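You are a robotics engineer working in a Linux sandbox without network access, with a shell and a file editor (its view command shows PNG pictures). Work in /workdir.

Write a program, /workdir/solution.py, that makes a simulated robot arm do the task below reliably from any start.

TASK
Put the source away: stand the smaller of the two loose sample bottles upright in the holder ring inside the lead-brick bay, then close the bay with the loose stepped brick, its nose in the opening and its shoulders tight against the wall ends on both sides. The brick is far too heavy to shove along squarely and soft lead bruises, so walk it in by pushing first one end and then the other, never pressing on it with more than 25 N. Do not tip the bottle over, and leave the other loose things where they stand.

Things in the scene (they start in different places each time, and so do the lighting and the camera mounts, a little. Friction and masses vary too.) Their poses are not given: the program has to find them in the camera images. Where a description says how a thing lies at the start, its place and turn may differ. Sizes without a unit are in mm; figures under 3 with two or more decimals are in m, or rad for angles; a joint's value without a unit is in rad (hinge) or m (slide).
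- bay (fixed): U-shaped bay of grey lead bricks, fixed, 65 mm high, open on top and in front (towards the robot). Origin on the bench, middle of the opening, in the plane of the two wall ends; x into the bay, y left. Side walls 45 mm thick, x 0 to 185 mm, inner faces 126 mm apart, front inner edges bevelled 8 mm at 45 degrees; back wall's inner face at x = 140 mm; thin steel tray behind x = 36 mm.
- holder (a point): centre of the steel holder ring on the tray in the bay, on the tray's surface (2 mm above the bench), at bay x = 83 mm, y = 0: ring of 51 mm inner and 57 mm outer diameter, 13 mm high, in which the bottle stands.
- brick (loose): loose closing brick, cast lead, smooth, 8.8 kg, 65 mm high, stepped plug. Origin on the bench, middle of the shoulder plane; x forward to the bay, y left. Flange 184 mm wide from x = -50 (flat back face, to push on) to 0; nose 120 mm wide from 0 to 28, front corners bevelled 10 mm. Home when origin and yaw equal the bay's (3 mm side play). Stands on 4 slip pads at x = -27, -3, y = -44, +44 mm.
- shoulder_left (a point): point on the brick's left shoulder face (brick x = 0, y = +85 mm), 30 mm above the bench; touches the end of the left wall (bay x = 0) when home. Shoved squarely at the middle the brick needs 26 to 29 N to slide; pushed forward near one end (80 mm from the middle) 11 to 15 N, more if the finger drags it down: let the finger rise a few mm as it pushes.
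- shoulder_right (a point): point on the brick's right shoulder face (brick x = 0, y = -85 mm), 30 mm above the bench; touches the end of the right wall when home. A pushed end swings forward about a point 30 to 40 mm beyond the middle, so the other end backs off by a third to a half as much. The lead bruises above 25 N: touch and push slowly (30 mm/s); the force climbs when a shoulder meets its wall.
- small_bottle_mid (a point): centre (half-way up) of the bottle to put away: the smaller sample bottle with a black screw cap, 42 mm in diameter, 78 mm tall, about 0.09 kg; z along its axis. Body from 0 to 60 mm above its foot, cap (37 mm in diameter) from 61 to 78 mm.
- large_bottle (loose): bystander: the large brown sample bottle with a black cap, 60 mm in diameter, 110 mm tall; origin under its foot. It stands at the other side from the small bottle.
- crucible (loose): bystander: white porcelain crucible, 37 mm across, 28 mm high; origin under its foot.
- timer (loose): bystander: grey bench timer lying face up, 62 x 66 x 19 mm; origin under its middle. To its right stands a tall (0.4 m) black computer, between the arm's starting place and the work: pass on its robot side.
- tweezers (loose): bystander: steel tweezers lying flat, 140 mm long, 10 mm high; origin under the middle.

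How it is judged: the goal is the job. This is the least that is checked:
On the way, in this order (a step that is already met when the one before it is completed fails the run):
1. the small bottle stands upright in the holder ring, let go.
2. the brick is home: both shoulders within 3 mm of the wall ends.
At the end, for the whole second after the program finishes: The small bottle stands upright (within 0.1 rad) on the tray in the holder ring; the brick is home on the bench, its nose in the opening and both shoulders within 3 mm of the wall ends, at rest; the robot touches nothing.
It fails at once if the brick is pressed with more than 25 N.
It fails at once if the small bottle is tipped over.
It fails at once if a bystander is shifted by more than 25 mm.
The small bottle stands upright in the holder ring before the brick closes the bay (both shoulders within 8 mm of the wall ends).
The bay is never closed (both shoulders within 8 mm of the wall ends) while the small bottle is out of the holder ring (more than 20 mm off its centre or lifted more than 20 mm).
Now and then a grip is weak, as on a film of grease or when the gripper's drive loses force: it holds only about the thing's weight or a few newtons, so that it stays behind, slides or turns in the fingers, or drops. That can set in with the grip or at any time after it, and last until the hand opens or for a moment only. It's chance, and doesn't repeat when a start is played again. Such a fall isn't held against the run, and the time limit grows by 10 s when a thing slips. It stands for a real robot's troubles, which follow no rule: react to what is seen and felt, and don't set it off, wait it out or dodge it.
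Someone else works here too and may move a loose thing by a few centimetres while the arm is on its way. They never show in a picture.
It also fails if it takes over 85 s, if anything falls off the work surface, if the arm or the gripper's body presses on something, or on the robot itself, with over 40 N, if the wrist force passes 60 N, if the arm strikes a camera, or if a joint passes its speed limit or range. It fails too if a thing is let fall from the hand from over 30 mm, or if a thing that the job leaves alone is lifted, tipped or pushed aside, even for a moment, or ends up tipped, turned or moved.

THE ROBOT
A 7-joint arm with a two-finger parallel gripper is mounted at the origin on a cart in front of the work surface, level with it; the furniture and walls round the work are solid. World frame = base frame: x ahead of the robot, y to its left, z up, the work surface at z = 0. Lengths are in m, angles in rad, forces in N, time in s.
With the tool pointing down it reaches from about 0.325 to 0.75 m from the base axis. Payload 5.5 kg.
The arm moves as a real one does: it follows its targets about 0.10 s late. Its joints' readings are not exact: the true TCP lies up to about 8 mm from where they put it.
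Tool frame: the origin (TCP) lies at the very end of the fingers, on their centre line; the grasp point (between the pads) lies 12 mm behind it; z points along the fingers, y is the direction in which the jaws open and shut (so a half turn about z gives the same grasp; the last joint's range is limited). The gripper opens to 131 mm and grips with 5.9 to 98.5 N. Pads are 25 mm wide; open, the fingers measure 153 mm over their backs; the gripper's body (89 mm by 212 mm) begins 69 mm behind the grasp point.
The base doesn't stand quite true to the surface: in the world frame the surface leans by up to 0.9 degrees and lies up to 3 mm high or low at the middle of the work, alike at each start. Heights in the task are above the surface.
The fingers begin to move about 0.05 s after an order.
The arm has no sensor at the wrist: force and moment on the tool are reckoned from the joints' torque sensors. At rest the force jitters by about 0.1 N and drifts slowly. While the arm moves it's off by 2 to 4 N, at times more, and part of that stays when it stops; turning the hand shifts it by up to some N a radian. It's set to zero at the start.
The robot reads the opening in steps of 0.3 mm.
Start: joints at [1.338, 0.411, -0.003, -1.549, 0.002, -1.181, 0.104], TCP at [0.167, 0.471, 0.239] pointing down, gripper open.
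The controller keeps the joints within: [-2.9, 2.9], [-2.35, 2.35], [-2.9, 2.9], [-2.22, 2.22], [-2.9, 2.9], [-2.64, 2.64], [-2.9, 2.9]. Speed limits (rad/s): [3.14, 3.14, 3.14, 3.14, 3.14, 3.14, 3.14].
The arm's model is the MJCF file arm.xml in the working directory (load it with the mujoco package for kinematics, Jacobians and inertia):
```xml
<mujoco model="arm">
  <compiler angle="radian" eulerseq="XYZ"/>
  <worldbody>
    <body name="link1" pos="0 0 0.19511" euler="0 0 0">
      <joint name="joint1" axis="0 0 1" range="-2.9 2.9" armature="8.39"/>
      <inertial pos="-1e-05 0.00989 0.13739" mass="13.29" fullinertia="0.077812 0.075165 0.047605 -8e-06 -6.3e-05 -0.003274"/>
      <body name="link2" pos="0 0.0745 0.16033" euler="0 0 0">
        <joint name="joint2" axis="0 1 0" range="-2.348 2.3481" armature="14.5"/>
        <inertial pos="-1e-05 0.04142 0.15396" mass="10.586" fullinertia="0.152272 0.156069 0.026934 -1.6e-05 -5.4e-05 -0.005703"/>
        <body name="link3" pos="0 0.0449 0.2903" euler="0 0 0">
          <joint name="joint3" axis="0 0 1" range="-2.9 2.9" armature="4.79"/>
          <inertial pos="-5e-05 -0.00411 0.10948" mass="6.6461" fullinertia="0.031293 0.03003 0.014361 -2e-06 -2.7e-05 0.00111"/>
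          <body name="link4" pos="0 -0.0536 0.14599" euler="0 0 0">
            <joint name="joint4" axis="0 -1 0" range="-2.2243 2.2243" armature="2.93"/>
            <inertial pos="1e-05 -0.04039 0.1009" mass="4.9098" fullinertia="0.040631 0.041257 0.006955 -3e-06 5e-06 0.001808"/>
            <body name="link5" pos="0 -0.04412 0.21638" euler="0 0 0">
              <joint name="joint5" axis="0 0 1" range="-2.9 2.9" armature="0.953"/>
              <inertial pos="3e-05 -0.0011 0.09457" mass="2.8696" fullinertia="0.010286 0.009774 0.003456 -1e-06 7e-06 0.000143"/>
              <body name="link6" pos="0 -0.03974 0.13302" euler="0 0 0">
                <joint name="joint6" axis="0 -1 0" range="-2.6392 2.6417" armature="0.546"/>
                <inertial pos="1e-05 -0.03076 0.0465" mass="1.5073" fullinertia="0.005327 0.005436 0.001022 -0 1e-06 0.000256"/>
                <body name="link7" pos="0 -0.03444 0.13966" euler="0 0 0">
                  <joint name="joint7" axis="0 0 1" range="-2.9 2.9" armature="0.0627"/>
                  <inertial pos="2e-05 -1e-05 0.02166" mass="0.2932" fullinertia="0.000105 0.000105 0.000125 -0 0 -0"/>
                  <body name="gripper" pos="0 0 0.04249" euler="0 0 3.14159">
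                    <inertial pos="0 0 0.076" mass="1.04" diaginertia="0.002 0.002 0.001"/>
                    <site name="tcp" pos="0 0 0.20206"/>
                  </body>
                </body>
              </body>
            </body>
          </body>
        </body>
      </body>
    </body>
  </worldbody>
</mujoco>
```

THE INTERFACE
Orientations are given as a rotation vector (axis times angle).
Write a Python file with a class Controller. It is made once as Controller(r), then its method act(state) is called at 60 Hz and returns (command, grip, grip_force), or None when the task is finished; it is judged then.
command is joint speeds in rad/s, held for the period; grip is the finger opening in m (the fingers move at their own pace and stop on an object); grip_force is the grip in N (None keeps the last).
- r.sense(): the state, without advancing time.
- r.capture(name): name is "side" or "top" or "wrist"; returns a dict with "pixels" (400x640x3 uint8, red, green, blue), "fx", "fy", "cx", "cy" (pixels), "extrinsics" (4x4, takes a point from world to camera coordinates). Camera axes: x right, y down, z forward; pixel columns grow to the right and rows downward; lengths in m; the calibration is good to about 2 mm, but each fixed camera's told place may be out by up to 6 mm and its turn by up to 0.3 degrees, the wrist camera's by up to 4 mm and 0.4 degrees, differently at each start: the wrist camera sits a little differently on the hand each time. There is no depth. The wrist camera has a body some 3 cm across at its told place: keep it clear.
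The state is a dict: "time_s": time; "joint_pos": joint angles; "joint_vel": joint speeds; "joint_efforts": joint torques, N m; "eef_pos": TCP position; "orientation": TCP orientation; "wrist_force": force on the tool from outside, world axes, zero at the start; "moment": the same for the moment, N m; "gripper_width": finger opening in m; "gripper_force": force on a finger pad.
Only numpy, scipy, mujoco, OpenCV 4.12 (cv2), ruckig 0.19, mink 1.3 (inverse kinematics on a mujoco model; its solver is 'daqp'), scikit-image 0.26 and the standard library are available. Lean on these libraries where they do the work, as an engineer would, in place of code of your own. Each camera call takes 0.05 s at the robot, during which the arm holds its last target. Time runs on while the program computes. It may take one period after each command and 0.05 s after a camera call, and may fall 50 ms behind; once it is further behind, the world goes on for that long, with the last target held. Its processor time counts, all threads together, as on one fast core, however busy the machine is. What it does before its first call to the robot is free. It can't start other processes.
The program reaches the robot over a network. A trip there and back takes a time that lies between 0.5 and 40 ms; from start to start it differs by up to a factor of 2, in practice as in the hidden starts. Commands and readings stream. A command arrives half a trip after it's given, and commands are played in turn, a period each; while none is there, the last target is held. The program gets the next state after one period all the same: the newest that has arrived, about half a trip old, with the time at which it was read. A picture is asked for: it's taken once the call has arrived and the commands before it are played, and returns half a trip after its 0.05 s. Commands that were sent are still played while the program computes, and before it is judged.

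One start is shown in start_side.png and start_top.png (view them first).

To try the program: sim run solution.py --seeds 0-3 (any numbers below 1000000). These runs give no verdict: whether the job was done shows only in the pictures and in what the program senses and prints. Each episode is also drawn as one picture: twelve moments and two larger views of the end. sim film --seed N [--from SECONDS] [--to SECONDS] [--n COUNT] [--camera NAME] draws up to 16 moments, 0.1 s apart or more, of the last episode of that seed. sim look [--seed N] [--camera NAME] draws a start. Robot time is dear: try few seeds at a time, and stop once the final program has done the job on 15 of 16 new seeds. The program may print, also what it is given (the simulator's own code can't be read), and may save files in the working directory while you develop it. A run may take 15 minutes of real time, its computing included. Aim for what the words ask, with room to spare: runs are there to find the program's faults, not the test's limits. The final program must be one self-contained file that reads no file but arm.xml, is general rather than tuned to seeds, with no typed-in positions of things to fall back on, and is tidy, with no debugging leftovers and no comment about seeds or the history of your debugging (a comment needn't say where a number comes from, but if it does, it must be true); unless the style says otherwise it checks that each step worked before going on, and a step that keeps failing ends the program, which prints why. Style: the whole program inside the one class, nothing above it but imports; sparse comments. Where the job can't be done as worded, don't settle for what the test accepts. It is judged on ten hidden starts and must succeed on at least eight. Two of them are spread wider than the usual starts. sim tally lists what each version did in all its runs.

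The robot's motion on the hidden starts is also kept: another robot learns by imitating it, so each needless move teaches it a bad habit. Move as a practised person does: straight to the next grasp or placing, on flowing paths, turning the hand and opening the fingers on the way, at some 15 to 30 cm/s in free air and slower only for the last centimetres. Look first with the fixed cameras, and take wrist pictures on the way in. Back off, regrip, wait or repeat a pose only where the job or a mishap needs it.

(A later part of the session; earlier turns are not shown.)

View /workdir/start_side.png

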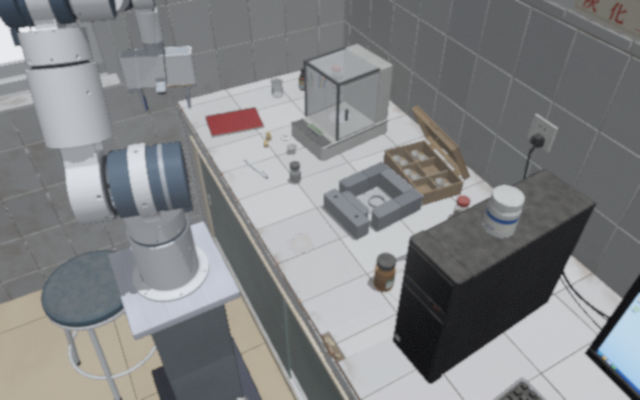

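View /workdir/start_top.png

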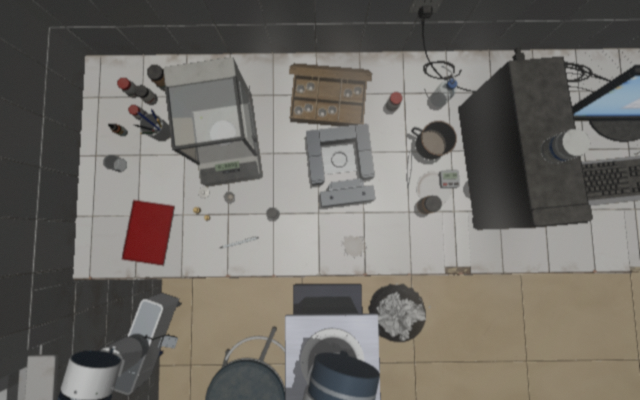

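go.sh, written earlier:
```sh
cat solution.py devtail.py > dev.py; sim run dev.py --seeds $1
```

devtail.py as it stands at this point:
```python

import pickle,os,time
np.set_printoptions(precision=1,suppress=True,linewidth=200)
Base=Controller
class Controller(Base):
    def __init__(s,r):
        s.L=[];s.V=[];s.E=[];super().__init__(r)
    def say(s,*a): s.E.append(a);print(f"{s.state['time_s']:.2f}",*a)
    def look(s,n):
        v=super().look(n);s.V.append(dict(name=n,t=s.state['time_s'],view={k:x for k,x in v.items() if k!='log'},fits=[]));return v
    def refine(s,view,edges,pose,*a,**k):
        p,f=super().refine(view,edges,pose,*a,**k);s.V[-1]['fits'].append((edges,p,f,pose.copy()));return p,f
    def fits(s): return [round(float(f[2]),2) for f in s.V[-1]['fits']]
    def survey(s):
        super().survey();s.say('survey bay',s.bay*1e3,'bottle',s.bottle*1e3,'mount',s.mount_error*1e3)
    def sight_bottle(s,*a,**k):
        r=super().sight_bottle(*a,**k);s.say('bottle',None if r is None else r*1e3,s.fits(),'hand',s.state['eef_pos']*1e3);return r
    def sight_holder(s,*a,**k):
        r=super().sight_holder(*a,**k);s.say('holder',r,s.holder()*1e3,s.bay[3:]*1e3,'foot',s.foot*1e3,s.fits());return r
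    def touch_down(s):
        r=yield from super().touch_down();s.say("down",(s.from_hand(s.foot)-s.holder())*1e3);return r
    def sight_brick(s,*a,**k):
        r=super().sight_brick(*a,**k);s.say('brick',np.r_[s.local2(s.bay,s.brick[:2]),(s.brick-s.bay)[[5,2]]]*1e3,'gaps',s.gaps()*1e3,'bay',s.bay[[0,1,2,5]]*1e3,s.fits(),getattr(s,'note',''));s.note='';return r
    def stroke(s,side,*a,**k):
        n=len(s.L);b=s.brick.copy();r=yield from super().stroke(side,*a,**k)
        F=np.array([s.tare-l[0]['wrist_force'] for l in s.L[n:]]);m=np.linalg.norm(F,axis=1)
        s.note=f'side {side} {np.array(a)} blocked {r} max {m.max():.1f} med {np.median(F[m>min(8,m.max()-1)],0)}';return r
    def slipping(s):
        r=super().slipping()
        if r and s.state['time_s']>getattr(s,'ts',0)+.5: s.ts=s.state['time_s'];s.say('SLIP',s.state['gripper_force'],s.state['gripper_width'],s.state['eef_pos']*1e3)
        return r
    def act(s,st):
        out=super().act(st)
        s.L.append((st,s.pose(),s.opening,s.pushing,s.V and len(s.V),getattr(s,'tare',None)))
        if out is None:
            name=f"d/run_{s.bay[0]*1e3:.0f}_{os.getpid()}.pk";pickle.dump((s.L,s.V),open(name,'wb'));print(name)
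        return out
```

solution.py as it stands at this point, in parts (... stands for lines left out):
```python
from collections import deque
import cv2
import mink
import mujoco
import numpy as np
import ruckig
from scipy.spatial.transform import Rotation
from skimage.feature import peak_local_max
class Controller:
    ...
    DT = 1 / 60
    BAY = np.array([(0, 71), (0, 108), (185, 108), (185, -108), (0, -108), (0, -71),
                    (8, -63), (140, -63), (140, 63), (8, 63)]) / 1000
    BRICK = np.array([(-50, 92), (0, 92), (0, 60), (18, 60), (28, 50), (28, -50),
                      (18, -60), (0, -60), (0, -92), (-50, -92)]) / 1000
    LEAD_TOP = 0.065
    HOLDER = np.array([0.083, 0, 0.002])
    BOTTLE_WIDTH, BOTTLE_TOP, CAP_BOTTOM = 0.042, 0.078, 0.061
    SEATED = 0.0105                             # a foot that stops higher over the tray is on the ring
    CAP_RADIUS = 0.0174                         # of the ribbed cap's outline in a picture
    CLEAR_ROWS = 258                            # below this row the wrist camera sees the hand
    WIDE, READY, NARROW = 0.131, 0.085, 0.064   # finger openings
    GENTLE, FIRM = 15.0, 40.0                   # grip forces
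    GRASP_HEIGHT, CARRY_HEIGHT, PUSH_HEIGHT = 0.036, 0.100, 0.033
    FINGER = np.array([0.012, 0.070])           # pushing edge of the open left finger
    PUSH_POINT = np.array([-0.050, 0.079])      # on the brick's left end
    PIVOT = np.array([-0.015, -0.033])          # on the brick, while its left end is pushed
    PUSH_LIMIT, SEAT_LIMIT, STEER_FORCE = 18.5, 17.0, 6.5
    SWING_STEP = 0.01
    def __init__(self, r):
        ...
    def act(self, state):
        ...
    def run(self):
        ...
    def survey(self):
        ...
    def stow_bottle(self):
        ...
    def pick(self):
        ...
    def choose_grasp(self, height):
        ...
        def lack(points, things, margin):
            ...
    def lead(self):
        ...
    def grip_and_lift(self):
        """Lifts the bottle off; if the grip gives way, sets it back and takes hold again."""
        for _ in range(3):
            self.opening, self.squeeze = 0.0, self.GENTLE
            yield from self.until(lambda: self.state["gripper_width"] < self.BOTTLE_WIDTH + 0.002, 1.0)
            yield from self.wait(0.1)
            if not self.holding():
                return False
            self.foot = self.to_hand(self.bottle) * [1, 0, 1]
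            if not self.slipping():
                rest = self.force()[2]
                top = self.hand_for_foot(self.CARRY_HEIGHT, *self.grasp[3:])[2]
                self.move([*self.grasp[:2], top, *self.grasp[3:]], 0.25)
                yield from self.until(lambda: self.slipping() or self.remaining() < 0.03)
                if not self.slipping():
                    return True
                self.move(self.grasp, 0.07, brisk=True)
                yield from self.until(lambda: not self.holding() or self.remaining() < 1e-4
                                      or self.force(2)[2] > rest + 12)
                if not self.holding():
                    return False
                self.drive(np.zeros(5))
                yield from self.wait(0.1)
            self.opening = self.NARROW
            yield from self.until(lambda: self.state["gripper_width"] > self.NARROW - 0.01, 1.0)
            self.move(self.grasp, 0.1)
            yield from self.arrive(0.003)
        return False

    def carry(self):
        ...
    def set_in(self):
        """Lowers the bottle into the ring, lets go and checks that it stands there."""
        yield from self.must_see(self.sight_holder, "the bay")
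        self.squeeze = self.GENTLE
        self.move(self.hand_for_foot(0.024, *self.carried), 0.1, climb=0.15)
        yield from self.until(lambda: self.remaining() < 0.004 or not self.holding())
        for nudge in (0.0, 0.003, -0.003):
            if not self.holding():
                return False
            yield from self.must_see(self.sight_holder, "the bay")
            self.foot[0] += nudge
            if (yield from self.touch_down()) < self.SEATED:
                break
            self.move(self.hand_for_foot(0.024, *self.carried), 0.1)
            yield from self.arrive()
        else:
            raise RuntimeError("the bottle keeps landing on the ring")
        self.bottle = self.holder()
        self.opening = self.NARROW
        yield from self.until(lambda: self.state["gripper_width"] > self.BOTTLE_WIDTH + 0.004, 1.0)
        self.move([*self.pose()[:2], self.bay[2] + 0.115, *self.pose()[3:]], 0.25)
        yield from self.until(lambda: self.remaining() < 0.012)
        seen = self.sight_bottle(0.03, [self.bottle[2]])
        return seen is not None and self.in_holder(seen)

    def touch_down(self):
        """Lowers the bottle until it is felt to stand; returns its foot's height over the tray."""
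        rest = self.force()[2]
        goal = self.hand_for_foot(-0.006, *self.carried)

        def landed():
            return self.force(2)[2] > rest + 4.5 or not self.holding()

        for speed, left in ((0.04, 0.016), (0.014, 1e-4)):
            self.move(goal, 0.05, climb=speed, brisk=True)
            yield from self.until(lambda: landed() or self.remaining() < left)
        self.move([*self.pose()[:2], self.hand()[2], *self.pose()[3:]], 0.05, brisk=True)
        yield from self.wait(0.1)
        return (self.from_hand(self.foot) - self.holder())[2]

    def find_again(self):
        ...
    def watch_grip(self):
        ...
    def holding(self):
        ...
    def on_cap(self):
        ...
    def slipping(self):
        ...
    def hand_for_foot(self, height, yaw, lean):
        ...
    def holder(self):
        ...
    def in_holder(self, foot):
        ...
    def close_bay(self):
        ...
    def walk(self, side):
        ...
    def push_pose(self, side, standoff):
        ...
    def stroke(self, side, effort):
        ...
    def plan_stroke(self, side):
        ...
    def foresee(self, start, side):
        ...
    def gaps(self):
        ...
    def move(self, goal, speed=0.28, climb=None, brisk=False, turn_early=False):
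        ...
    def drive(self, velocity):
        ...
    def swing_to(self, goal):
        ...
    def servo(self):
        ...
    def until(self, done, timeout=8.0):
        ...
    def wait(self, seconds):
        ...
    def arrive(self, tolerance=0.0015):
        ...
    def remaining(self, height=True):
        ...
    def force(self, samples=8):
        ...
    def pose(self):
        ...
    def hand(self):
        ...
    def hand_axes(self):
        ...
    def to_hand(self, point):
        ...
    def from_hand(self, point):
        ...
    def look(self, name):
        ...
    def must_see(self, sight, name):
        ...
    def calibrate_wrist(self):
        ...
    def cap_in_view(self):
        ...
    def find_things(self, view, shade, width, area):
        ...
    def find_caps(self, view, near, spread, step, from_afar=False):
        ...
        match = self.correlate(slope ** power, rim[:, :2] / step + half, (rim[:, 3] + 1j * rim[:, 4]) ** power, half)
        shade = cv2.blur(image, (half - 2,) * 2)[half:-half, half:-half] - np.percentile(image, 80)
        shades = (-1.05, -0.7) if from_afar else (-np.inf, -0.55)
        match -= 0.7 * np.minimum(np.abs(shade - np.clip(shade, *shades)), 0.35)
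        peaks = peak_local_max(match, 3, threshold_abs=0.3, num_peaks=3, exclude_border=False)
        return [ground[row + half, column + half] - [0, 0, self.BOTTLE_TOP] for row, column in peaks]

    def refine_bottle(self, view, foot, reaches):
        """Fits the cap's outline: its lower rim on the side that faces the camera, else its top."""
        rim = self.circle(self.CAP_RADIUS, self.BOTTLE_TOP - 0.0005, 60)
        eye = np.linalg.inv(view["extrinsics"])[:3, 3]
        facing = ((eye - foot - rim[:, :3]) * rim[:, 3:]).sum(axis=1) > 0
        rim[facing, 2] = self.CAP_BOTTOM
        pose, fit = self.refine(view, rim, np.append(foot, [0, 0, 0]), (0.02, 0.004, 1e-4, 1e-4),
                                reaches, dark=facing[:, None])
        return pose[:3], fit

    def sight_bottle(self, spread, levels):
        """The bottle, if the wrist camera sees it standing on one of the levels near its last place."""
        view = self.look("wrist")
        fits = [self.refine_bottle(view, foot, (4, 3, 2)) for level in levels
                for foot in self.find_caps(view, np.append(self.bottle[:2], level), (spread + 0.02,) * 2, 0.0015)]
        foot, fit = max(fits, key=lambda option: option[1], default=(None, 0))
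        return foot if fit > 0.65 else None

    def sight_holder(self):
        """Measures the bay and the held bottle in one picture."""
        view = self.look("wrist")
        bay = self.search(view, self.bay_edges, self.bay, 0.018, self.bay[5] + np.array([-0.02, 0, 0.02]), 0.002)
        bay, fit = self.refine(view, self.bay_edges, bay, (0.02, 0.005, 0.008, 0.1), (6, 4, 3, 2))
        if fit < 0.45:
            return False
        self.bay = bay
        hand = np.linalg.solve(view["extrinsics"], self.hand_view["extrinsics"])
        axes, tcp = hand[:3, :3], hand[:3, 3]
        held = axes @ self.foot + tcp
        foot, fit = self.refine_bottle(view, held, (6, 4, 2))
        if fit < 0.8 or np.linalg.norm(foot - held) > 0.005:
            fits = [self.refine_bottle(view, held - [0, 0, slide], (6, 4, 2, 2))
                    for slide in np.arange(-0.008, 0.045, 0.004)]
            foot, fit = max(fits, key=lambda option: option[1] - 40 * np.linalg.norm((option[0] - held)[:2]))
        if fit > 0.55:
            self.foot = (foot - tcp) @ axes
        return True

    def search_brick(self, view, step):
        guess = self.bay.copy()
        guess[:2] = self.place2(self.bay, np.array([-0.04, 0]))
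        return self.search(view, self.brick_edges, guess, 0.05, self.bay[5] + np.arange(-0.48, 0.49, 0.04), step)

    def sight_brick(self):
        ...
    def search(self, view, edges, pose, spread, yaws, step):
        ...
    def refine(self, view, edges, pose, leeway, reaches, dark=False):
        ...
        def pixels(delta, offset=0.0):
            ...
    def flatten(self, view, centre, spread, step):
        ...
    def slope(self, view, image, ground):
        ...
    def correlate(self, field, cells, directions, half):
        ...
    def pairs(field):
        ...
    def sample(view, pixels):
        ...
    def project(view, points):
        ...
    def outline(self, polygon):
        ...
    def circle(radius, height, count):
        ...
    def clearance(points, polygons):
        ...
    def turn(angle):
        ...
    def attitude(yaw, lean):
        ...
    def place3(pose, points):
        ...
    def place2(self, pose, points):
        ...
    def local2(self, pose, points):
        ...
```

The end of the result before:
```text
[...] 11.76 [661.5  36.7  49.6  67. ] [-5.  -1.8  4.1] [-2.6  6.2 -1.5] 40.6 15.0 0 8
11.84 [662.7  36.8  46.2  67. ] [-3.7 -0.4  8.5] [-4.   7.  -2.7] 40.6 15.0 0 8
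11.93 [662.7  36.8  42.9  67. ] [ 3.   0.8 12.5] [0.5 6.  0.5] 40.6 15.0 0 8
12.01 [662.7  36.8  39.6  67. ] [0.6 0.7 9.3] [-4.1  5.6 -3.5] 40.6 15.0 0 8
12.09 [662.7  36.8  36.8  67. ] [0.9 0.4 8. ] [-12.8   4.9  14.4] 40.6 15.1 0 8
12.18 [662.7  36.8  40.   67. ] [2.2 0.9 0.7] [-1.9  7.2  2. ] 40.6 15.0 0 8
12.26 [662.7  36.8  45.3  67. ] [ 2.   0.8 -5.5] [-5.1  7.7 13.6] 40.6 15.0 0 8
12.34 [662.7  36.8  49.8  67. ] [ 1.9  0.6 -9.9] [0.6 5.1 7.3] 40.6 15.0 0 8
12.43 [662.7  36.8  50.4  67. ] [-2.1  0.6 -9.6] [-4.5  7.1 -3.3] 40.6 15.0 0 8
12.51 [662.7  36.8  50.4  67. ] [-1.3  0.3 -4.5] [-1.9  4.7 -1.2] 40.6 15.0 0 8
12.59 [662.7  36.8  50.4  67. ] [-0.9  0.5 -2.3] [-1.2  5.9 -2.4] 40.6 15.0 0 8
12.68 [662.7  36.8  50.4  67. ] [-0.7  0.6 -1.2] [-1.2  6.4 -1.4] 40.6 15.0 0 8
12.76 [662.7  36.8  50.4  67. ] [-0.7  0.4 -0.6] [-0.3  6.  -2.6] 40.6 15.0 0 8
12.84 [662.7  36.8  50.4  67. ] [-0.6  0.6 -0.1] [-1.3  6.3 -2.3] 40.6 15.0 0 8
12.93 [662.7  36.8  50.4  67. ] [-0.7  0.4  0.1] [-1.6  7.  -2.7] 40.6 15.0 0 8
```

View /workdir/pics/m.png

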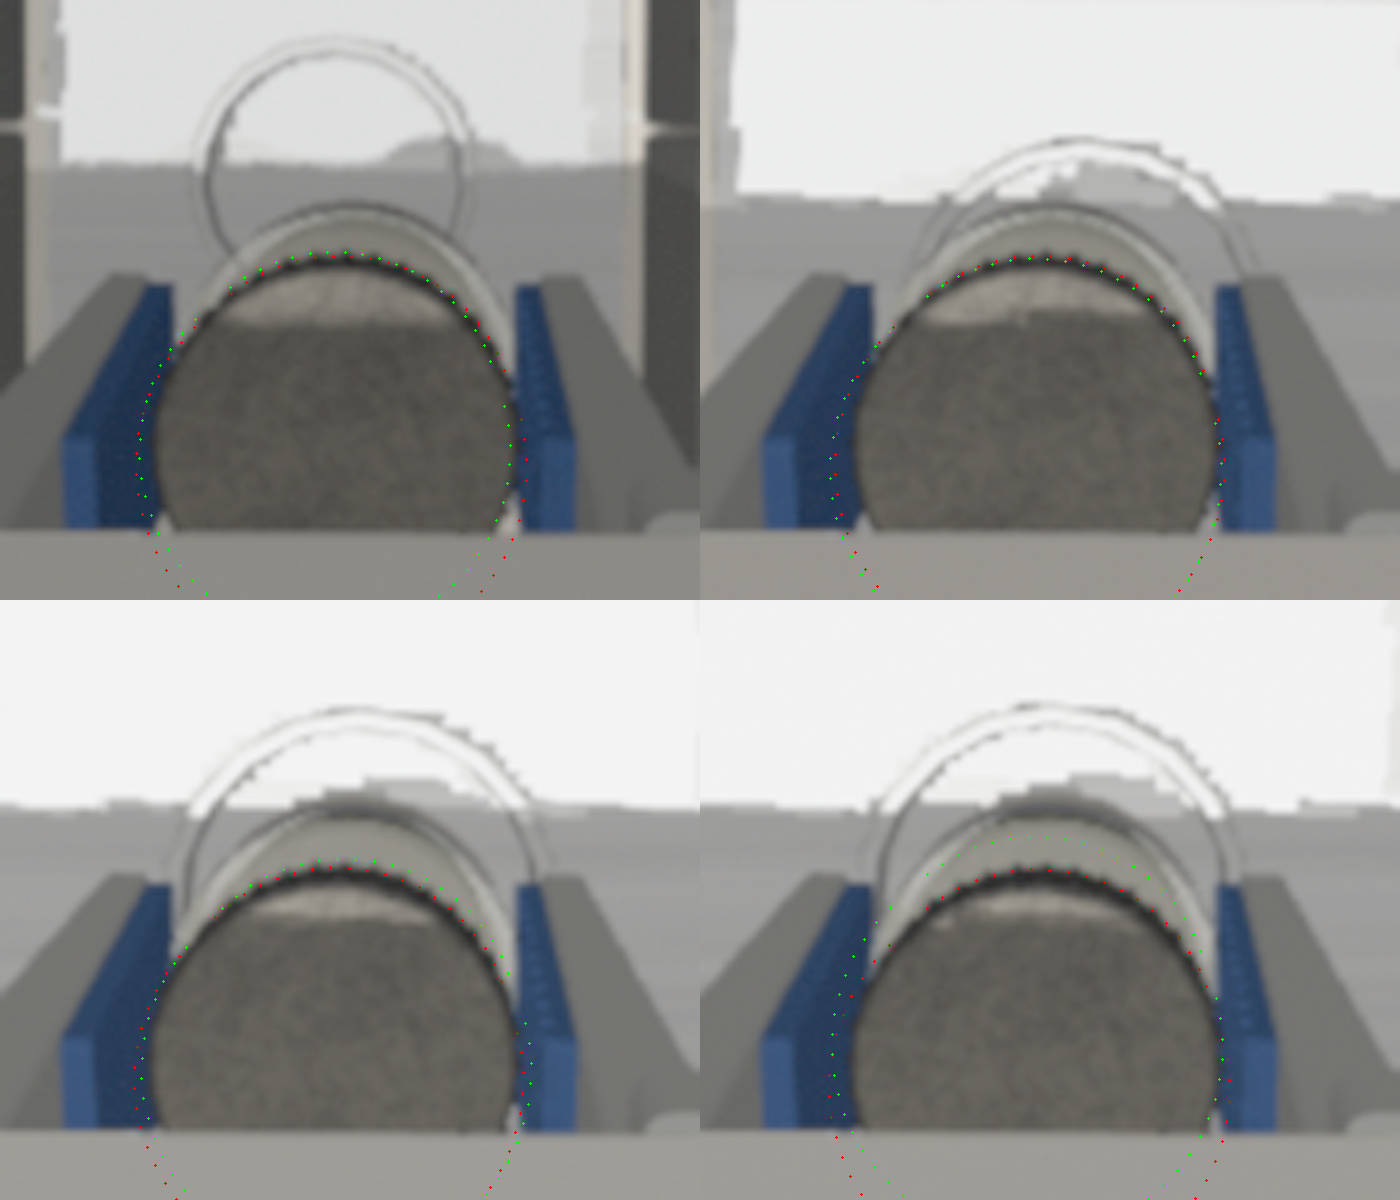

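```bash
cd /workdir && cat > held.py <<'E'
import pickle,glob,numpy as np,cv2,os
from solution import Controller as C
np.set_printoptions(precision=1,suppress=True,linewidth=220)
c=C.__new__(C)
cases=[]
for f in sorted(glob.glob('d/run_*.pk'),key=os.path.getmtime):
    L,V=pickle.load(open(f,'rb'))
    for v in V:
        if v['name']=='wrist' and len(v['fits'])>=2 and len(v['fits'][0][0])>100 and len(v['fits'][1][0])==60 and len(v['fits'][1])>3:
            cases.append((f,v['t'],v['view'],v['fits'][1][3][:3]));break
pickle.dump(cases,open('d/held.pk','wb'));print(len(cases))
E
python held.py
cat > held2.py <<'E'
import pickle,numpy as np,cv2
from solution import Controller as C
np.set_printoptions(precision=1,suppress=True,linewidth=220)
c=C.__new__(C)
def rb(view,foot,reaches,thr,zl):
    rim = c.circle(c.CAP_RADIUS, c.BOTTLE_TOP - 0.0005, 60)
    eye = np.linalg.inv(view["extrinsics"])[:3, 3]
    d=((eye - foot - rim[:, :3]) * rim[:, 3:]).sum(axis=1)
    rim[d>0, 2] = c.CAP_BOTTOM
    pose, fit = c.refine(view, rim, np.append(foot, [0, 0, 0]), (0.02, zl, 1e-4, 1e-4),reaches, dark=(d>thr)[:, None])
    return pose[:3], fit
ims=[]
for f,t,view,held in pickle.load(open('d/held.pk','rb')):
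    view=dict(view);view['rows']=258
    out=f'{f[6:]:14s}'
    for ch in (0,1):
      px=view['pixels']
      view['log']=np.log((cv2.cvtColor(px,cv2.COLOR_RGB2GRAY) if ch==0 else px[...,2]).astype(np.float32)+10)
      for thr in (0,.03):
        r=[rb(view,held+[0,0,dz],(6,4,2),thr,.004) for dz in (0,.005,-.005)]
        out+=f' | {(r[0][0]-held)*1e3} {r[0][1]:.2f} {(r[1][0]-held)[2]*1e3:.0f} {(r[2][0]-held)[2]*1e3:.0f}'
    print(out);ims.append(cv2.resize(view['pixels'][180:270,260:380,::-1],None,fx=2,fy=2))
ims+= [ims[0]*0]*(-len(ims)%7)
cv2.imwrite('pics/m.png',np.vstack([np.hstack(ims[i:i+7]) for i in range(0,len(ims),7)]))
E
python held2.py
```

View /workdir/pics/m.png

```text
23
488_1417.pk    | [0.9 0.2 1.4] 0.64 7 -4 | [0.9 0.2 1.4] 0.64 7 -4 | [0.9 0.1 1.4] 0.60 7 -4 | [0.9 0.1 1.4] 0.60 7 -4
596_9337.pk    | [-0.6 -0.1  1. ] 0.96 5 -3 | [-0.6 -0.1  1. ] 0.96 5 -3 | [-0.6 -0.1  1. ] 0.92 5 -4 | [-0.6 -0.1  1. ] 0.92 5 -4
589_9333.pk    | [ 0.1 -0.3  1.3] 0.92 5 -3 | [ 0.1 -0.3  1.3] 0.92 5 -3 | [ 0.1 -0.3  1.4] 0.96 5 -3 | [ 0.1 -0.3  1.4] 0.96 5 -3
618_9336.pk    | [ 0.7 -0.3 -0.1] 0.96 4 -4 | [ 0.7 -0.3 -0.1] 0.96 4 -4 | [ 0.7 -0.3  0. ] 0.96 4 -4 | [ 0.7 -0.3  0. ] 0.96 4 -4
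490_9374.pk    | [ 0.4 -0.1  1.1] 0.92 5 -3 | [ 0.4 -0.1  1.1] 0.92 5 -3 | [ 0.5 -0.2  1.2] 0.92 5 -4 | [ 0.5 -0.2  1.2] 0.92 5 -4
573_9371.pk    | [-0.1 -0.5  1.1] 0.96 5 -3 | [-0.1 -0.5  1.1] 0.96 5 -3 | [-0.1 -0.5  1.2] 1.00 5 -3 | [-0.1 -0.5  1.2] 1.00 5 -3
613_9401.pk    | [-0.1 -1.3  1.1] 0.96 5 -3 | [-0.1 -1.3  1.1] 0.96 5 -3 | [-0.2 -1.3  1. ] 0.96 5 -3 | [-0.2 -1.3  1. ] 0.96 5 -3
573_11337.pk   | [-0.6  0.4  1.2] 0.88 5 -3 | [-0.6  0.4  1.2] 0.88 5 -3 | [-0.5  0.4  1.3] 0.92 5 -3 | [-0.5  0.4  1.3] 0.92 5 -3
591_11339.pk   | [-0.8 -0.2  0.4] 0.76 5 -4 | [-0.8 -0.2  0.4] 0.76 5 -4 | [-0.7 -0.2  1.4] 0.92 5 -3 | [-0.7 -0.2  1.4] 0.92 5 -3
495_11338.pk   | [ 1.6 -0.6  1.3] 1.00 5 -3 | [ 1.6 -0.6  1.3] 0.96 5 -3 | [ 1.6 -0.6  1.1] 0.96 5 -3 | [ 1.6 -0.6  1.2] 0.96 5 -3
547_12332.pk   | [-2.4 -0.1  1.4] 0.96 5 -5 | [-2.4 -0.1  1.4] 0.96 5 -5 | [-2.4 -0.   1.3] 0.92 5 -5 | [-2.4 -0.   1.3] 0.92 5 -5
499_12351.pk   | [ 0.1 -0.6  1.3] 0.92 5 -3 | [ 0.1 -0.6  1.3] 0.92 5 -3 | [ 0.1 -0.6  1.4] 1.00 5 -3 | [ 0.1 -0.6  1.4] 1.00 5 -3
580_12443.pk   | [ 0.4 -0.7  0.9] 0.96 5 -3 | [ 0.4 -0.7  0.9] 0.96 5 -3 | [ 0.4 -0.8  1. ] 0.96 5 -3 | [ 0.4 -0.8  1. ] 0.96 5 -3
588_12442.pk   | [ 0.4 -0.   0.9] 0.96 4 -3 | [ 0.4 -0.   0.9] 0.96 4 -3 | [ 0.4 -0.   1. ] 0.96 5 -3 | [ 0.4 -0.   1. ] 0.96 5 -3
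592_12438.pk   | [-1.  -0.3  0.8] 0.96 5 -3 | [-1.  -0.3  0.8] 0.96 5 -3 | [-1.  -0.3  0.9] 1.00 5 -4 | [-1.  -0.3  0.9] 1.00 5 -4
533_12440.pk   | [-0.4 -0.3  0.5] 0.96 4 -4 | [-0.4 -0.3  0.5] 0.96 4 -4 | [-0.4 -0.3  0.5] 1.00 4 -4 | [-0.4 -0.3  0.5] 1.00 4 -4
522_12474.pk   | [-0.3 -0.5  1.1] 1.00 5 -3 | [-0.3 -0.5  1.1] 1.00 5 -3 | [-0.3 -0.5  1. ] 1.00 5 -3 | [-0.3 -0.5  1. ] 1.00 5 -3
605_14705.pk   | [ 0.3 -0.5  0.3] 0.96 4 -4 | [ 0.3 -0.5  0.3] 0.96 4 -4 | [ 0.5 -0.5  0.9] 1.00 4 -3 | [ 0.5 -0.5  0.9] 1.00 4 -3
497_14707.pk   | [-0.  -0.6  0.8] 0.96 4 -3 | [-0.  -0.6  0.8] 0.96 5 -3 | [ 0.1 -0.6  1. ] 0.96 5 -3 | [ 0.1 -0.6  1. ] 0.96 5 -3
587_14706.pk   | [-0.5  0.4  0.3] 0.96 4 -6 | [-0.5  0.4  0.3] 0.96 4 -6 | [-0.5  0.7  0.7] 0.96 4 -6 | [-0.5  0.7  0.7] 0.96 4 -6
574_19041.pk   | [-0.4 -1.  -1.3] 0.76 5 -5 | [-0.3 -0.9 -0.9] 0.69 5 -5 | [-0.1 -0.9  1.2] 0.93 4 -2 | [-0.1 -0.9  1.2] 0.93 4 -2
589_19038.pk   | [0.1 0.5 0.9] 0.93 4 -6 | [0.1 0.5 0.9] 0.93 4 -6 | [0.2 0.5 1. ] 0.93 4 -6 | [0.2 0.5 1. ] 0.93 4 -6
540_19037.pk   | [ 0.6 -0.6  1.4] 0.96 5 -3 | [ 0.6 -0.6  1.4] 0.96 5 -3 | [ 0.6 -0.6  1.4] 0.96 5 -3 | [ 0.6 -0.6  1.4] 0.96 5 -3
```

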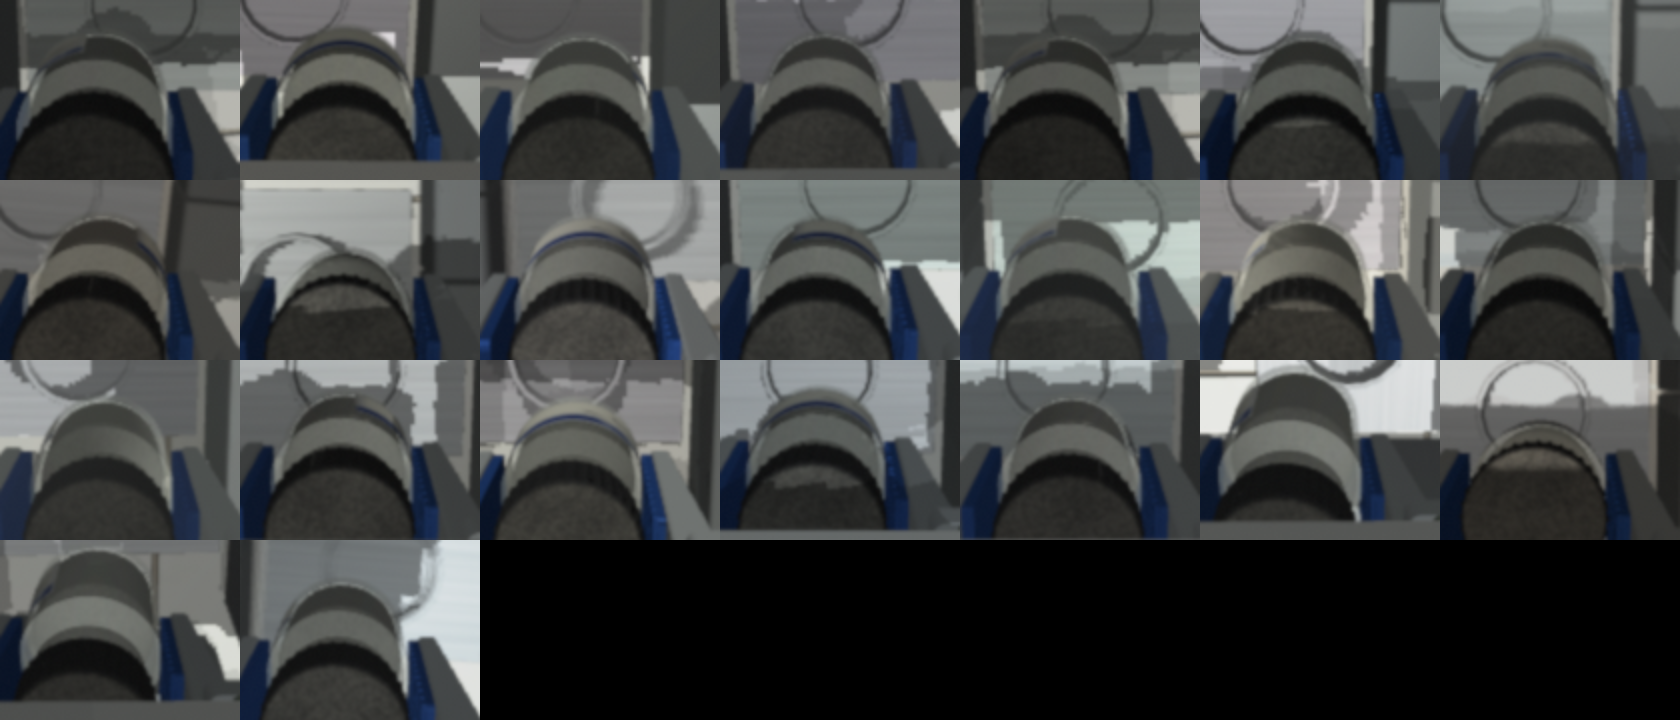

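```bash
cd /workdir && python - <<'E'
s=open('solution.py').read()
a=s.index("        held = axes @ self.foot + tcp\n");b=s.index("    def search_brick")
s=s[:a]+'''        self.foot = (self.locate_held(view, axes @ self.foot + tcp) - tcp) @ axes
        return True

    def locate_held(self, view, expected):
        """The held bottle's foot. Its height hardly shows, so it counts as slid only if it must have."""
        blue = {**view, "log": np.log(view["pixels"][..., 2].astype(np.float32) + 10)}
        options = []
        for slide in np.arange(0, 0.045, 0.003):
            foot, fit = self.refine_bottle(blue, expected - [0, 0, slide], (6, 4, 2), 0.001)
            shift = np.linalg.norm((foot - expected)[:2])
            if not slide and fit > 0.8 and shift < 0.003:
                return foot
            options.append((fit - 50 * shift - 0.08 * (slide > 0), foot))
        score, foot = max(options, key=lambda option: option[0])
        return foot if score > 0.45 else expected

'''+s[b:]
s=s.replace("def refine_bottle(self, view, foot, reaches):","def refine_bottle(self, view, foot, reaches, height_leeway):")
s=s.replace("(0.02, 0.004, 1e-4, 1e-4),","(0.02, height_leeway, 1e-4, 1e-4),")
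s=s.replace("self.refine_bottle(view, foot, (4, 3, 2)) for","self.refine_bottle(view, foot, (4, 3, 2), 0.004) for")
s=s.replace("SEATED = 0.0105                            ","SEATED = 0.009                             ")
open('solution.py','w').write(s)
E
cat > held3.py <<'E'
import pickle,numpy as np,time
from solution import Controller as C
np.set_printoptions(precision=1,suppress=True,linewidth=220)
c=C.__new__(C)
for f,t,view,held in pickle.load(open('d/held.pk','rb')):
    view=dict(view);view['rows']=258;t=time.time()
    print(f'{f[6:]:14s}',*[(c.locate_held(view,held+[0,0,s])-held)*1e3 for s in (0,.004,.008,.015,.027)],round(time.time()-t,2))
E
python held3.py
```

```text
488_1417.pk    [0.5 0.2 0.1] [1.7 0.  4.1] [ 2.9 -0.3  8.1] [ 4.9 -0.7 15. ] [ 4.9 -0.7 15. ] 0.1
596_9337.pk    [-0.8 -0.1  0.1] [ 0.3 -0.2  4. ] [ 1.3 -0.3  7.9] [ 0.8 -0.2  6. ] [ 0.8 -0.2  6. ] 0.05
589_9333.pk    [-0.3 -0.2  0.1] [ 0.9 -0.3  4.1] [ 2.  -0.4  7.9] [ 0.6 -0.3  3.1] [ 0.6 -0.3  3.1] 0.05
618_9336.pk    [ 0.7 -0.3 -0. ] [ 1.8 -0.5  3.9] [ 0.5 -0.2 -1. ] [-0.1 -0.1 -3. ] [-0.1 -0.1 -3. ] 0.07
490_9374.pk    [ 0.1 -0.1  0.1] [ 1.3 -0.3  4. ] [ 2.4 -0.5  7.9] [ 0.1 -0.1  0.1] [ 0.1 -0.1  0.1] 0.05
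573_9371.pk    [-0.4 -0.4  0.1] [ 0.7 -0.6  4. ] [ 1.9 -0.7  7.9] [ 0.5 -0.5  3.1] [ 0.5 -0.5  3.1] 0.05
613_9401.pk    [-0.5 -1.3  0.1] [ 0.7 -1.3  4. ] [ 1.8 -1.3  7.9] [ 0.4 -1.3  3. ] [ 0.4 -1.3  3. ] 0.05
573_11337.pk   [-0.9  0.4  0.1] [0.3 0.4 4. ] [1.4 0.5 7.9] [0.  0.4 3. ] [0.  0.4 3. ] 0.05
591_11339.pk   [-0.8 -0.   0.1] [-0.5 -0.4  4.1] [-0.2 -0.6  8. ] [ 0.4 -0.6 15. ] [-0.1 -0.6  9. ] 0.03
495_11338.pk   [ 1.3 -0.5  0.1] [ 2.4 -0.8  4. ] [ 1.  -0.5 -0.9] [ 1.3 -0.5  0.1] [ 1.3 -0.5  0.1] 0.07
547_12332.pk   [-2.8  0.   0.1] [-1.6 -0.2  4. ] [-0.5 -0.5  7.9] [-0.2 -0.5  8.9] [-0.2 -0.5  8.9] 0.05
499_12351.pk   [-0.3 -0.6  0.1] [ 0.9 -0.7  4. ] [ 2.  -0.9  7.9] [ 1.4 -0.8  6. ] [ 1.4 -0.8  6. ] 0.05
580_12443.pk   [ 0.1 -0.7  0.1] [ 1.3 -1.   4. ] [ 2.4 -1.2  7.9] [ 1.  -0.9  3. ] [ 1.  -0.9  3. ] 0.05
588_12442.pk   [ 0.1 -0.   0.1] [ 1.3 -0.1  4. ] [ 2.5 -0.2  7.9] [ 0.1 -0.   0.1] [ 0.1 -0.   0.1] 0.05
592_12438.pk   [-1.2 -0.3  0.1] [ 0.  -0.4  4. ] [ 1.2 -0.5  7.9] [-0.3 -0.4  3. ] [-0.3 -0.4  3. ] 0.05
533_12440.pk   [-0.5 -0.3  0. ] [ 0.5 -0.5  4. ] [ 1.7 -0.7  7.9] [ 0.3 -0.5  3. ] [ 0.3 -0.5  3. ] 0.05
522_12474.pk   [-0.6 -0.5  0.1] [ 0.6 -0.6  4. ] [ 1.7 -0.9  7.9] [ 0.3 -0.6  3. ] [ 0.3 -0.6  3. ] 0.05
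605_14705.pk   [ 0.3 -0.4  0.1] [ 1.3 -0.7  3.9] [ 2.4 -1.1  7.9] [ 0.3 -0.4  0.1] [ 0.3 -0.4  0.1] 0.05
497_14707.pk   [-0.2 -0.6  0.1] [ 0.9 -0.7  4. ] [ 2.1 -0.8  7.9] [-0.2 -0.6  0.1] [-0.2 -0.6  0.1] 0.05
587_14706.pk   [-0.6  0.3  0. ] [-0.4  2.4  3.9] [-0.7 -0.2 -0.9] [-0.6  0.3  0. ] [-0.6  0.3  0. ] 0.07
574_19041.pk   [-0.2 -0.8  0.1] [ 0.1 -1.   3.9] [ 0.4 -1.   7.9] [ 0. -1.  3.] [ 0. -1.  3.] 0.05
589_19038.pk   [-0.3  0.6  0.1] [1.8 0.4 4. ] [0.7 0.4 2. ] [1.3 0.4 3. ] [1.3 0.4 3. ] 0.07
540_19037.pk   [ 0.2 -0.6  0.1] [ 1.4 -0.6  4. ] [ 2.6 -0.6  7.9] [ 0.2 -0.6  0.1] [ 0.2 -0.6  0.1] 0.05
```

```bash
cd /workdir && python - <<'E'
s=open('solution.py').read()
a=s.index("        hand = np.linalg.solve(view[\"extrinsics\"], self.hand_view");b=s.index("    def search_brick")
s=s[:a]+'''        self.locate_held(view, np.arange(0, 0.045, 0.003))
        return True

    def locate_held(self, view, slides):
        """Updates the held bottle's foot. Its height hardly shows, so slides along its axis are tried."""
        hand = np.linalg.solve(view["extrinsics"], self.hand_view["extrinsics"])
        axes, tcp = hand[:3, :3], hand[:3, 3]
        expected = axes @ self.foot + tcp
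        blue = {**view, "log": np.log(view["pixels"][..., 2].astype(np.float32) + 10)}
        best = 0.3
        for slide in slides:
            foot, fit = self.refine_bottle(blue, expected - [0, 0, slide], (6, 4, 2), 0.001)
            score = fit - 100 * np.linalg.norm((foot - expected)[:2]) - 3 * slide
            if score > best:
                best, self.foot = score, (foot - tcp) @ axes

'''+s[b:]
s=s.replace('''            yield from self.wait(0.1)
            if not self.holding():
                return False
            self.foot = self.to_hand(self.bottle) * [1, 0, 1]
''','''            yield from self.wait(0.07)
            if not self.holding():
                return False
            self.foot = self.to_hand(self.bottle) * [1, 0, 1]
            self.locate_held(self.look("wrist"), [0])
            yield
''')
s=s.replace('''            self.foot[0] += nudge
            if (yield from self.touch_down()) < self.SEATED:''','''            if (yield from self.touch_down(nudge)) < self.SEATED:''')
s=s.replace("def touch_down(self):","def touch_down(self, nudge):")
s=s.replace('''        goal = self.hand_for_foot(-0.006, *self.carried)
''','''        goal = self.hand_for_foot(-0.006, *self.carried)
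        goal[:2] += self.turn(goal[3]) @ [nudge, 0]
''')
s=s.replace("SEATED = 0.009                             ","SEATED = 0.0095                            ")
open('solution.py','w').write(s)
d=open('devtail.py').read()
d=d.replace("def touch_down(s):\n        r=yield from super().touch_down()","def locate_held(s,*a):\n        f=s.foot.copy();super().locate_held(*a);s.say('held',f*1e3,'->',s.foot*1e3,s.fits()[-len(a[1]):][:4])\n    def touch_down(s,n):\n        r=yield from super().touch_down(n)").replace("'foot',s.foot*1e3,s.fits())","s.fits()[:1])")
open('devtail.py','w').write(d)
E
sh go.sh 8,13 2>&1 | cut -c1-200
```

```text
seed 8: ran (30.36 s, 0.14 s of it while the program computed)
  peaks (forces smoothed over 0.04 s; joint_speed as a share of its limit): {'wrist_N': 20.0, 'joint_speed': 0.28}; upsets: ['small_bottle was moved 16 mm at 3.6 s']
  printed:
    0.00 survey bay [575.5  19.8   0.2  -0.   -0.2  67. ] bottle [ 440. -440.    0.] mount [-1.1  0.   0. ]
    3.73 bottle [ 452.4 -424.8   -0.1] [0.97, 0.38] hand [ 442.2 -351.1  143. ]
    4.34 bottle [ 453.7 -425.7   -0.5] [1.0] hand [ 455.3 -435.5  110.4]
    5.45 held [-9.6 -0.  33.5] -> [-9.5  0.7 33.4] [0.96]
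    8.43 held [-9.5  0.7 33.4] -> [-9.5  0.8 33.3] [0.93, 0.83, 0.73, 0.8]
    8.43 holder True [657.7  35.1   2.8] [ 1.7 -5.2 60.3] [0.71]
    9.16 held [-9.5  0.8 33.3] -> [-10.    0.9  36.1] [0.86, 0.93, 0.8, 0.7]
    9.16 holder True [657.   35.4   1.8] [ 3.3 -8.  58.6] [0.73]
    10.29 down [ 1.4 -0.9  2.8]
    10.89 bottle [658.1  34.9   6.1] [0.98] hand [655.9  34.6  72.9]
    11.82 brick [-27.9  -2.4 -40.5  -0.2] gaps [24.5 31.4] bay [573.   28.1  -0.4  59.5] [0.78, 0.73] 
    12.56 brick [-27.9  -2.5 -42.9   1.3] gaps [24.2 31.5] bay [574.   27.3  -0.2  59.9] [0.75, 0.8] 
    15.62 brick [-19.8   3.6 232.9   0.3] gaps [39.4  0.1] bay [574.4  27.6   0.9  60.3] [0.72, 0.96] side -1 [0] blocked True max 18.1 med [9.9 4.1 0.6]
    18.72 brick [  -9.4   -1.8 -109.8    1.1] gaps [ 0.  18.7] bay [573.8  28.1   0.1  60.6] [0.71, 0.81] side 1 [0] blocked True max 18.6 med [ 9.9 -0.5  1.1]
    20.97 brick [-3.7  0.9 60.8  1. ] gaps [ 8.8 -1.5] bay [573.8  27.8   0.4  60.6] [0.71, 0.79] side -1 [0] blocked True max 18.6 med [10.7  0.3  0.7]
    23.02 brick [ -1.9  -0.5 -27.1   1.1] gaps [-0.4  4.2] bay [574.   28.1   0.2  60.8] [0.72, 0.81] side 1 [0] blocked True max 19.9 med [9.8 1.7 1.6]
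    24.90 brick [ 0.1 -0.  20.3  0.9] gaps [ 1.7 -1.8] bay [573.8  27.8   0.5  61. ] [0.72, 0.86] side -1 [0] blocked True max 17.4 med [ 9.7 -1.7 -0.9]
    26.62 brick [ 0.3 -0.1 -6.8  1.1] gaps [-0.8  0.3] bay [573.7  28.1   0.2  61.1] [0.71, 0.72] side 1 [0] blocked True max 18.5 med [ 9.9  5.5 -1.1]
    28.26 brick [ 0.9 -0.1  9.6  0.9] gaps [-0.1 -1.7] bay [573.8  27.8   0.5  61. ] [0.71, 0.84] side -1 [0] blocked True max 18.9 med [12.9 -2.6 -2.3]
    28.89 brick [ 0.1 -0.2  6.7  1. ] gaps [ 0.5 -0.6] bay [573.9  27.4   0.7  60.7] [0.74, 0.9] 
    Done: the bottle is in the holder and the bay is closed.
    d/run_574_19248.pk
seed 13: ran (28.73 s, 0.14 s of it while the program computed)
  peaks (forces smoothed over 0.04 s; joint_speed as a share of its limit): {'wrist_N': 20.29, 'joint_speed': 0.32}; upsets: ['small_bottle was moved 32 mm at 1.3 s']
  printed:
    0.00 survey bay [504.   54.8   0.2   0.1  -0.2 -59.7] bottle [558. 360.   0.] mount [ 2.1 -0.5  0. ]
    1.75 bottle [530.1 339.2   6.3] [0.88, 0.27] hand [474.8 379.7 154. ]
    2.44 bottle [532.5 339.3   7.1] [1.0, 0.53] hand [547.9 338.2 106.1]
    3.52 held [-1.3 -0.  36.6] -> [-1.2  0.7 36.6] [1.0]
    5.53 held [-1.2  0.7 36.6] -> [-1.5  0.6 36.5] [1.0, 0.96, 0.84, 0.8]
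    5.53 holder True [581.8  54.6   3.9] [  1.5  -4.8 -62. ] [0.88]
    6.24 held [-1.5  0.6 36.5] -> [-1.   0.8 36.4] [1.0, 0.96, 0.88, 0.84]
    6.24 holder True [581.4  55.    3.6] [  2.1  -7.4 -63.2] [0.82]
    7.47 down [ 0.6 -0.5  2.6]
    8.07 bottle [581.7  54.9   4.8] [0.94, 0.53] hand [579.4  52.8  75. ]
    8.98 brick [ -34.2    6.6 -175.2   -0. ] gaps [19.4 49. ] bay [497.5  58.1   1.5 -62.8] [0.91, 0.82] 
    9.72 brick [ -34.5    6.5 -176.1    1.4] gaps [19.6 49.4] bay [497.1  57.5   1.9 -63.1] [0.74, 0.8] 
    12.32 brick [-26.8   8.8 121.9   0.7] gaps [37.2 16.5] bay [497.6  57.7   2.  -63.2] [0.69, 0.9] side -1 [0] blocked False max 11.8 med [ 8.4 -3.1  0.2]
    15.12 brick [ -16.3    0.  -187.2    1. ] gaps [ 0.5 32.1] bay [497.1  58.2   1.7 -63.1] [0.72, 0.75] side 1 [0] blocked True max 19.1 med [10.2 -4.5  1. ]
    16.90 brick [-11.6   0.8  -2.    0.7] gaps [11.4 11.8] bay [497.5  58.1   2.  -62.9] [0.66, 0.79] side -1 [0] blocked False max 10.0 med [ 7.4 -4.5  1.1]
    18.74 brick [  -8.6   -1.8 -102.5    0.9] gaps [-0.1 17.3] bay [497.2  58.2   1.7 -62.8] [0.68, 0.71] side 1 [0] blocked True max 18.7 med [11.1 -4.7 -0.5]
    21.32 brick [-3.1  0.8 56.3  0.8] gaps [ 7.8 -1.7] bay [496.8  58.1   1.9 -62.7] [0.69, 0.78] side -1 [0] blocked True max 18.5 med [10.   0.1  1.4]
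    23.09 brick [ -0.8  -0.6 -24.4   0.9] gaps [-1.3  2.8] bay [496.5  58.3   1.7 -62.5] [0.72, 0.73] side 1 [0] blocked True max 19.4 med [11.1 -0.7 -2.4]
    24.86 brick [ 0.4 -0.1 16.4  0.9] gaps [ 1.  -1.8] bay [496.9  58.1   2.  -62.3] [0.67, 0.82] side -1 [0] blocked True max 19.2 med [ 9.8 -2.1 -0.4]
    26.64 brick [ 0.8 -0.2 -6.5  0.9] gaps [-1.4 -0.3] bay [496.4  58.3   1.7 -62.2] [0.68, 0.7] side 1 [0] blocked True max 18.8 med [11.4  3.2 -2.7]
    27.27 brick [-0.1 -0.2 -9.1  1.1] gaps [-0.7  0.8] bay [496.8  58.1   1.9 -62.1] [0.62, 0.5] 
    Done: the bottle is in the holder and the bay is closed.
    d/run_497_19249.pk
seed 8 drawn, picture: /workdir/pics/film_46_8.png
seed 13 drawn, picture: /workdir/pics/film_46_13.png
2 run
```

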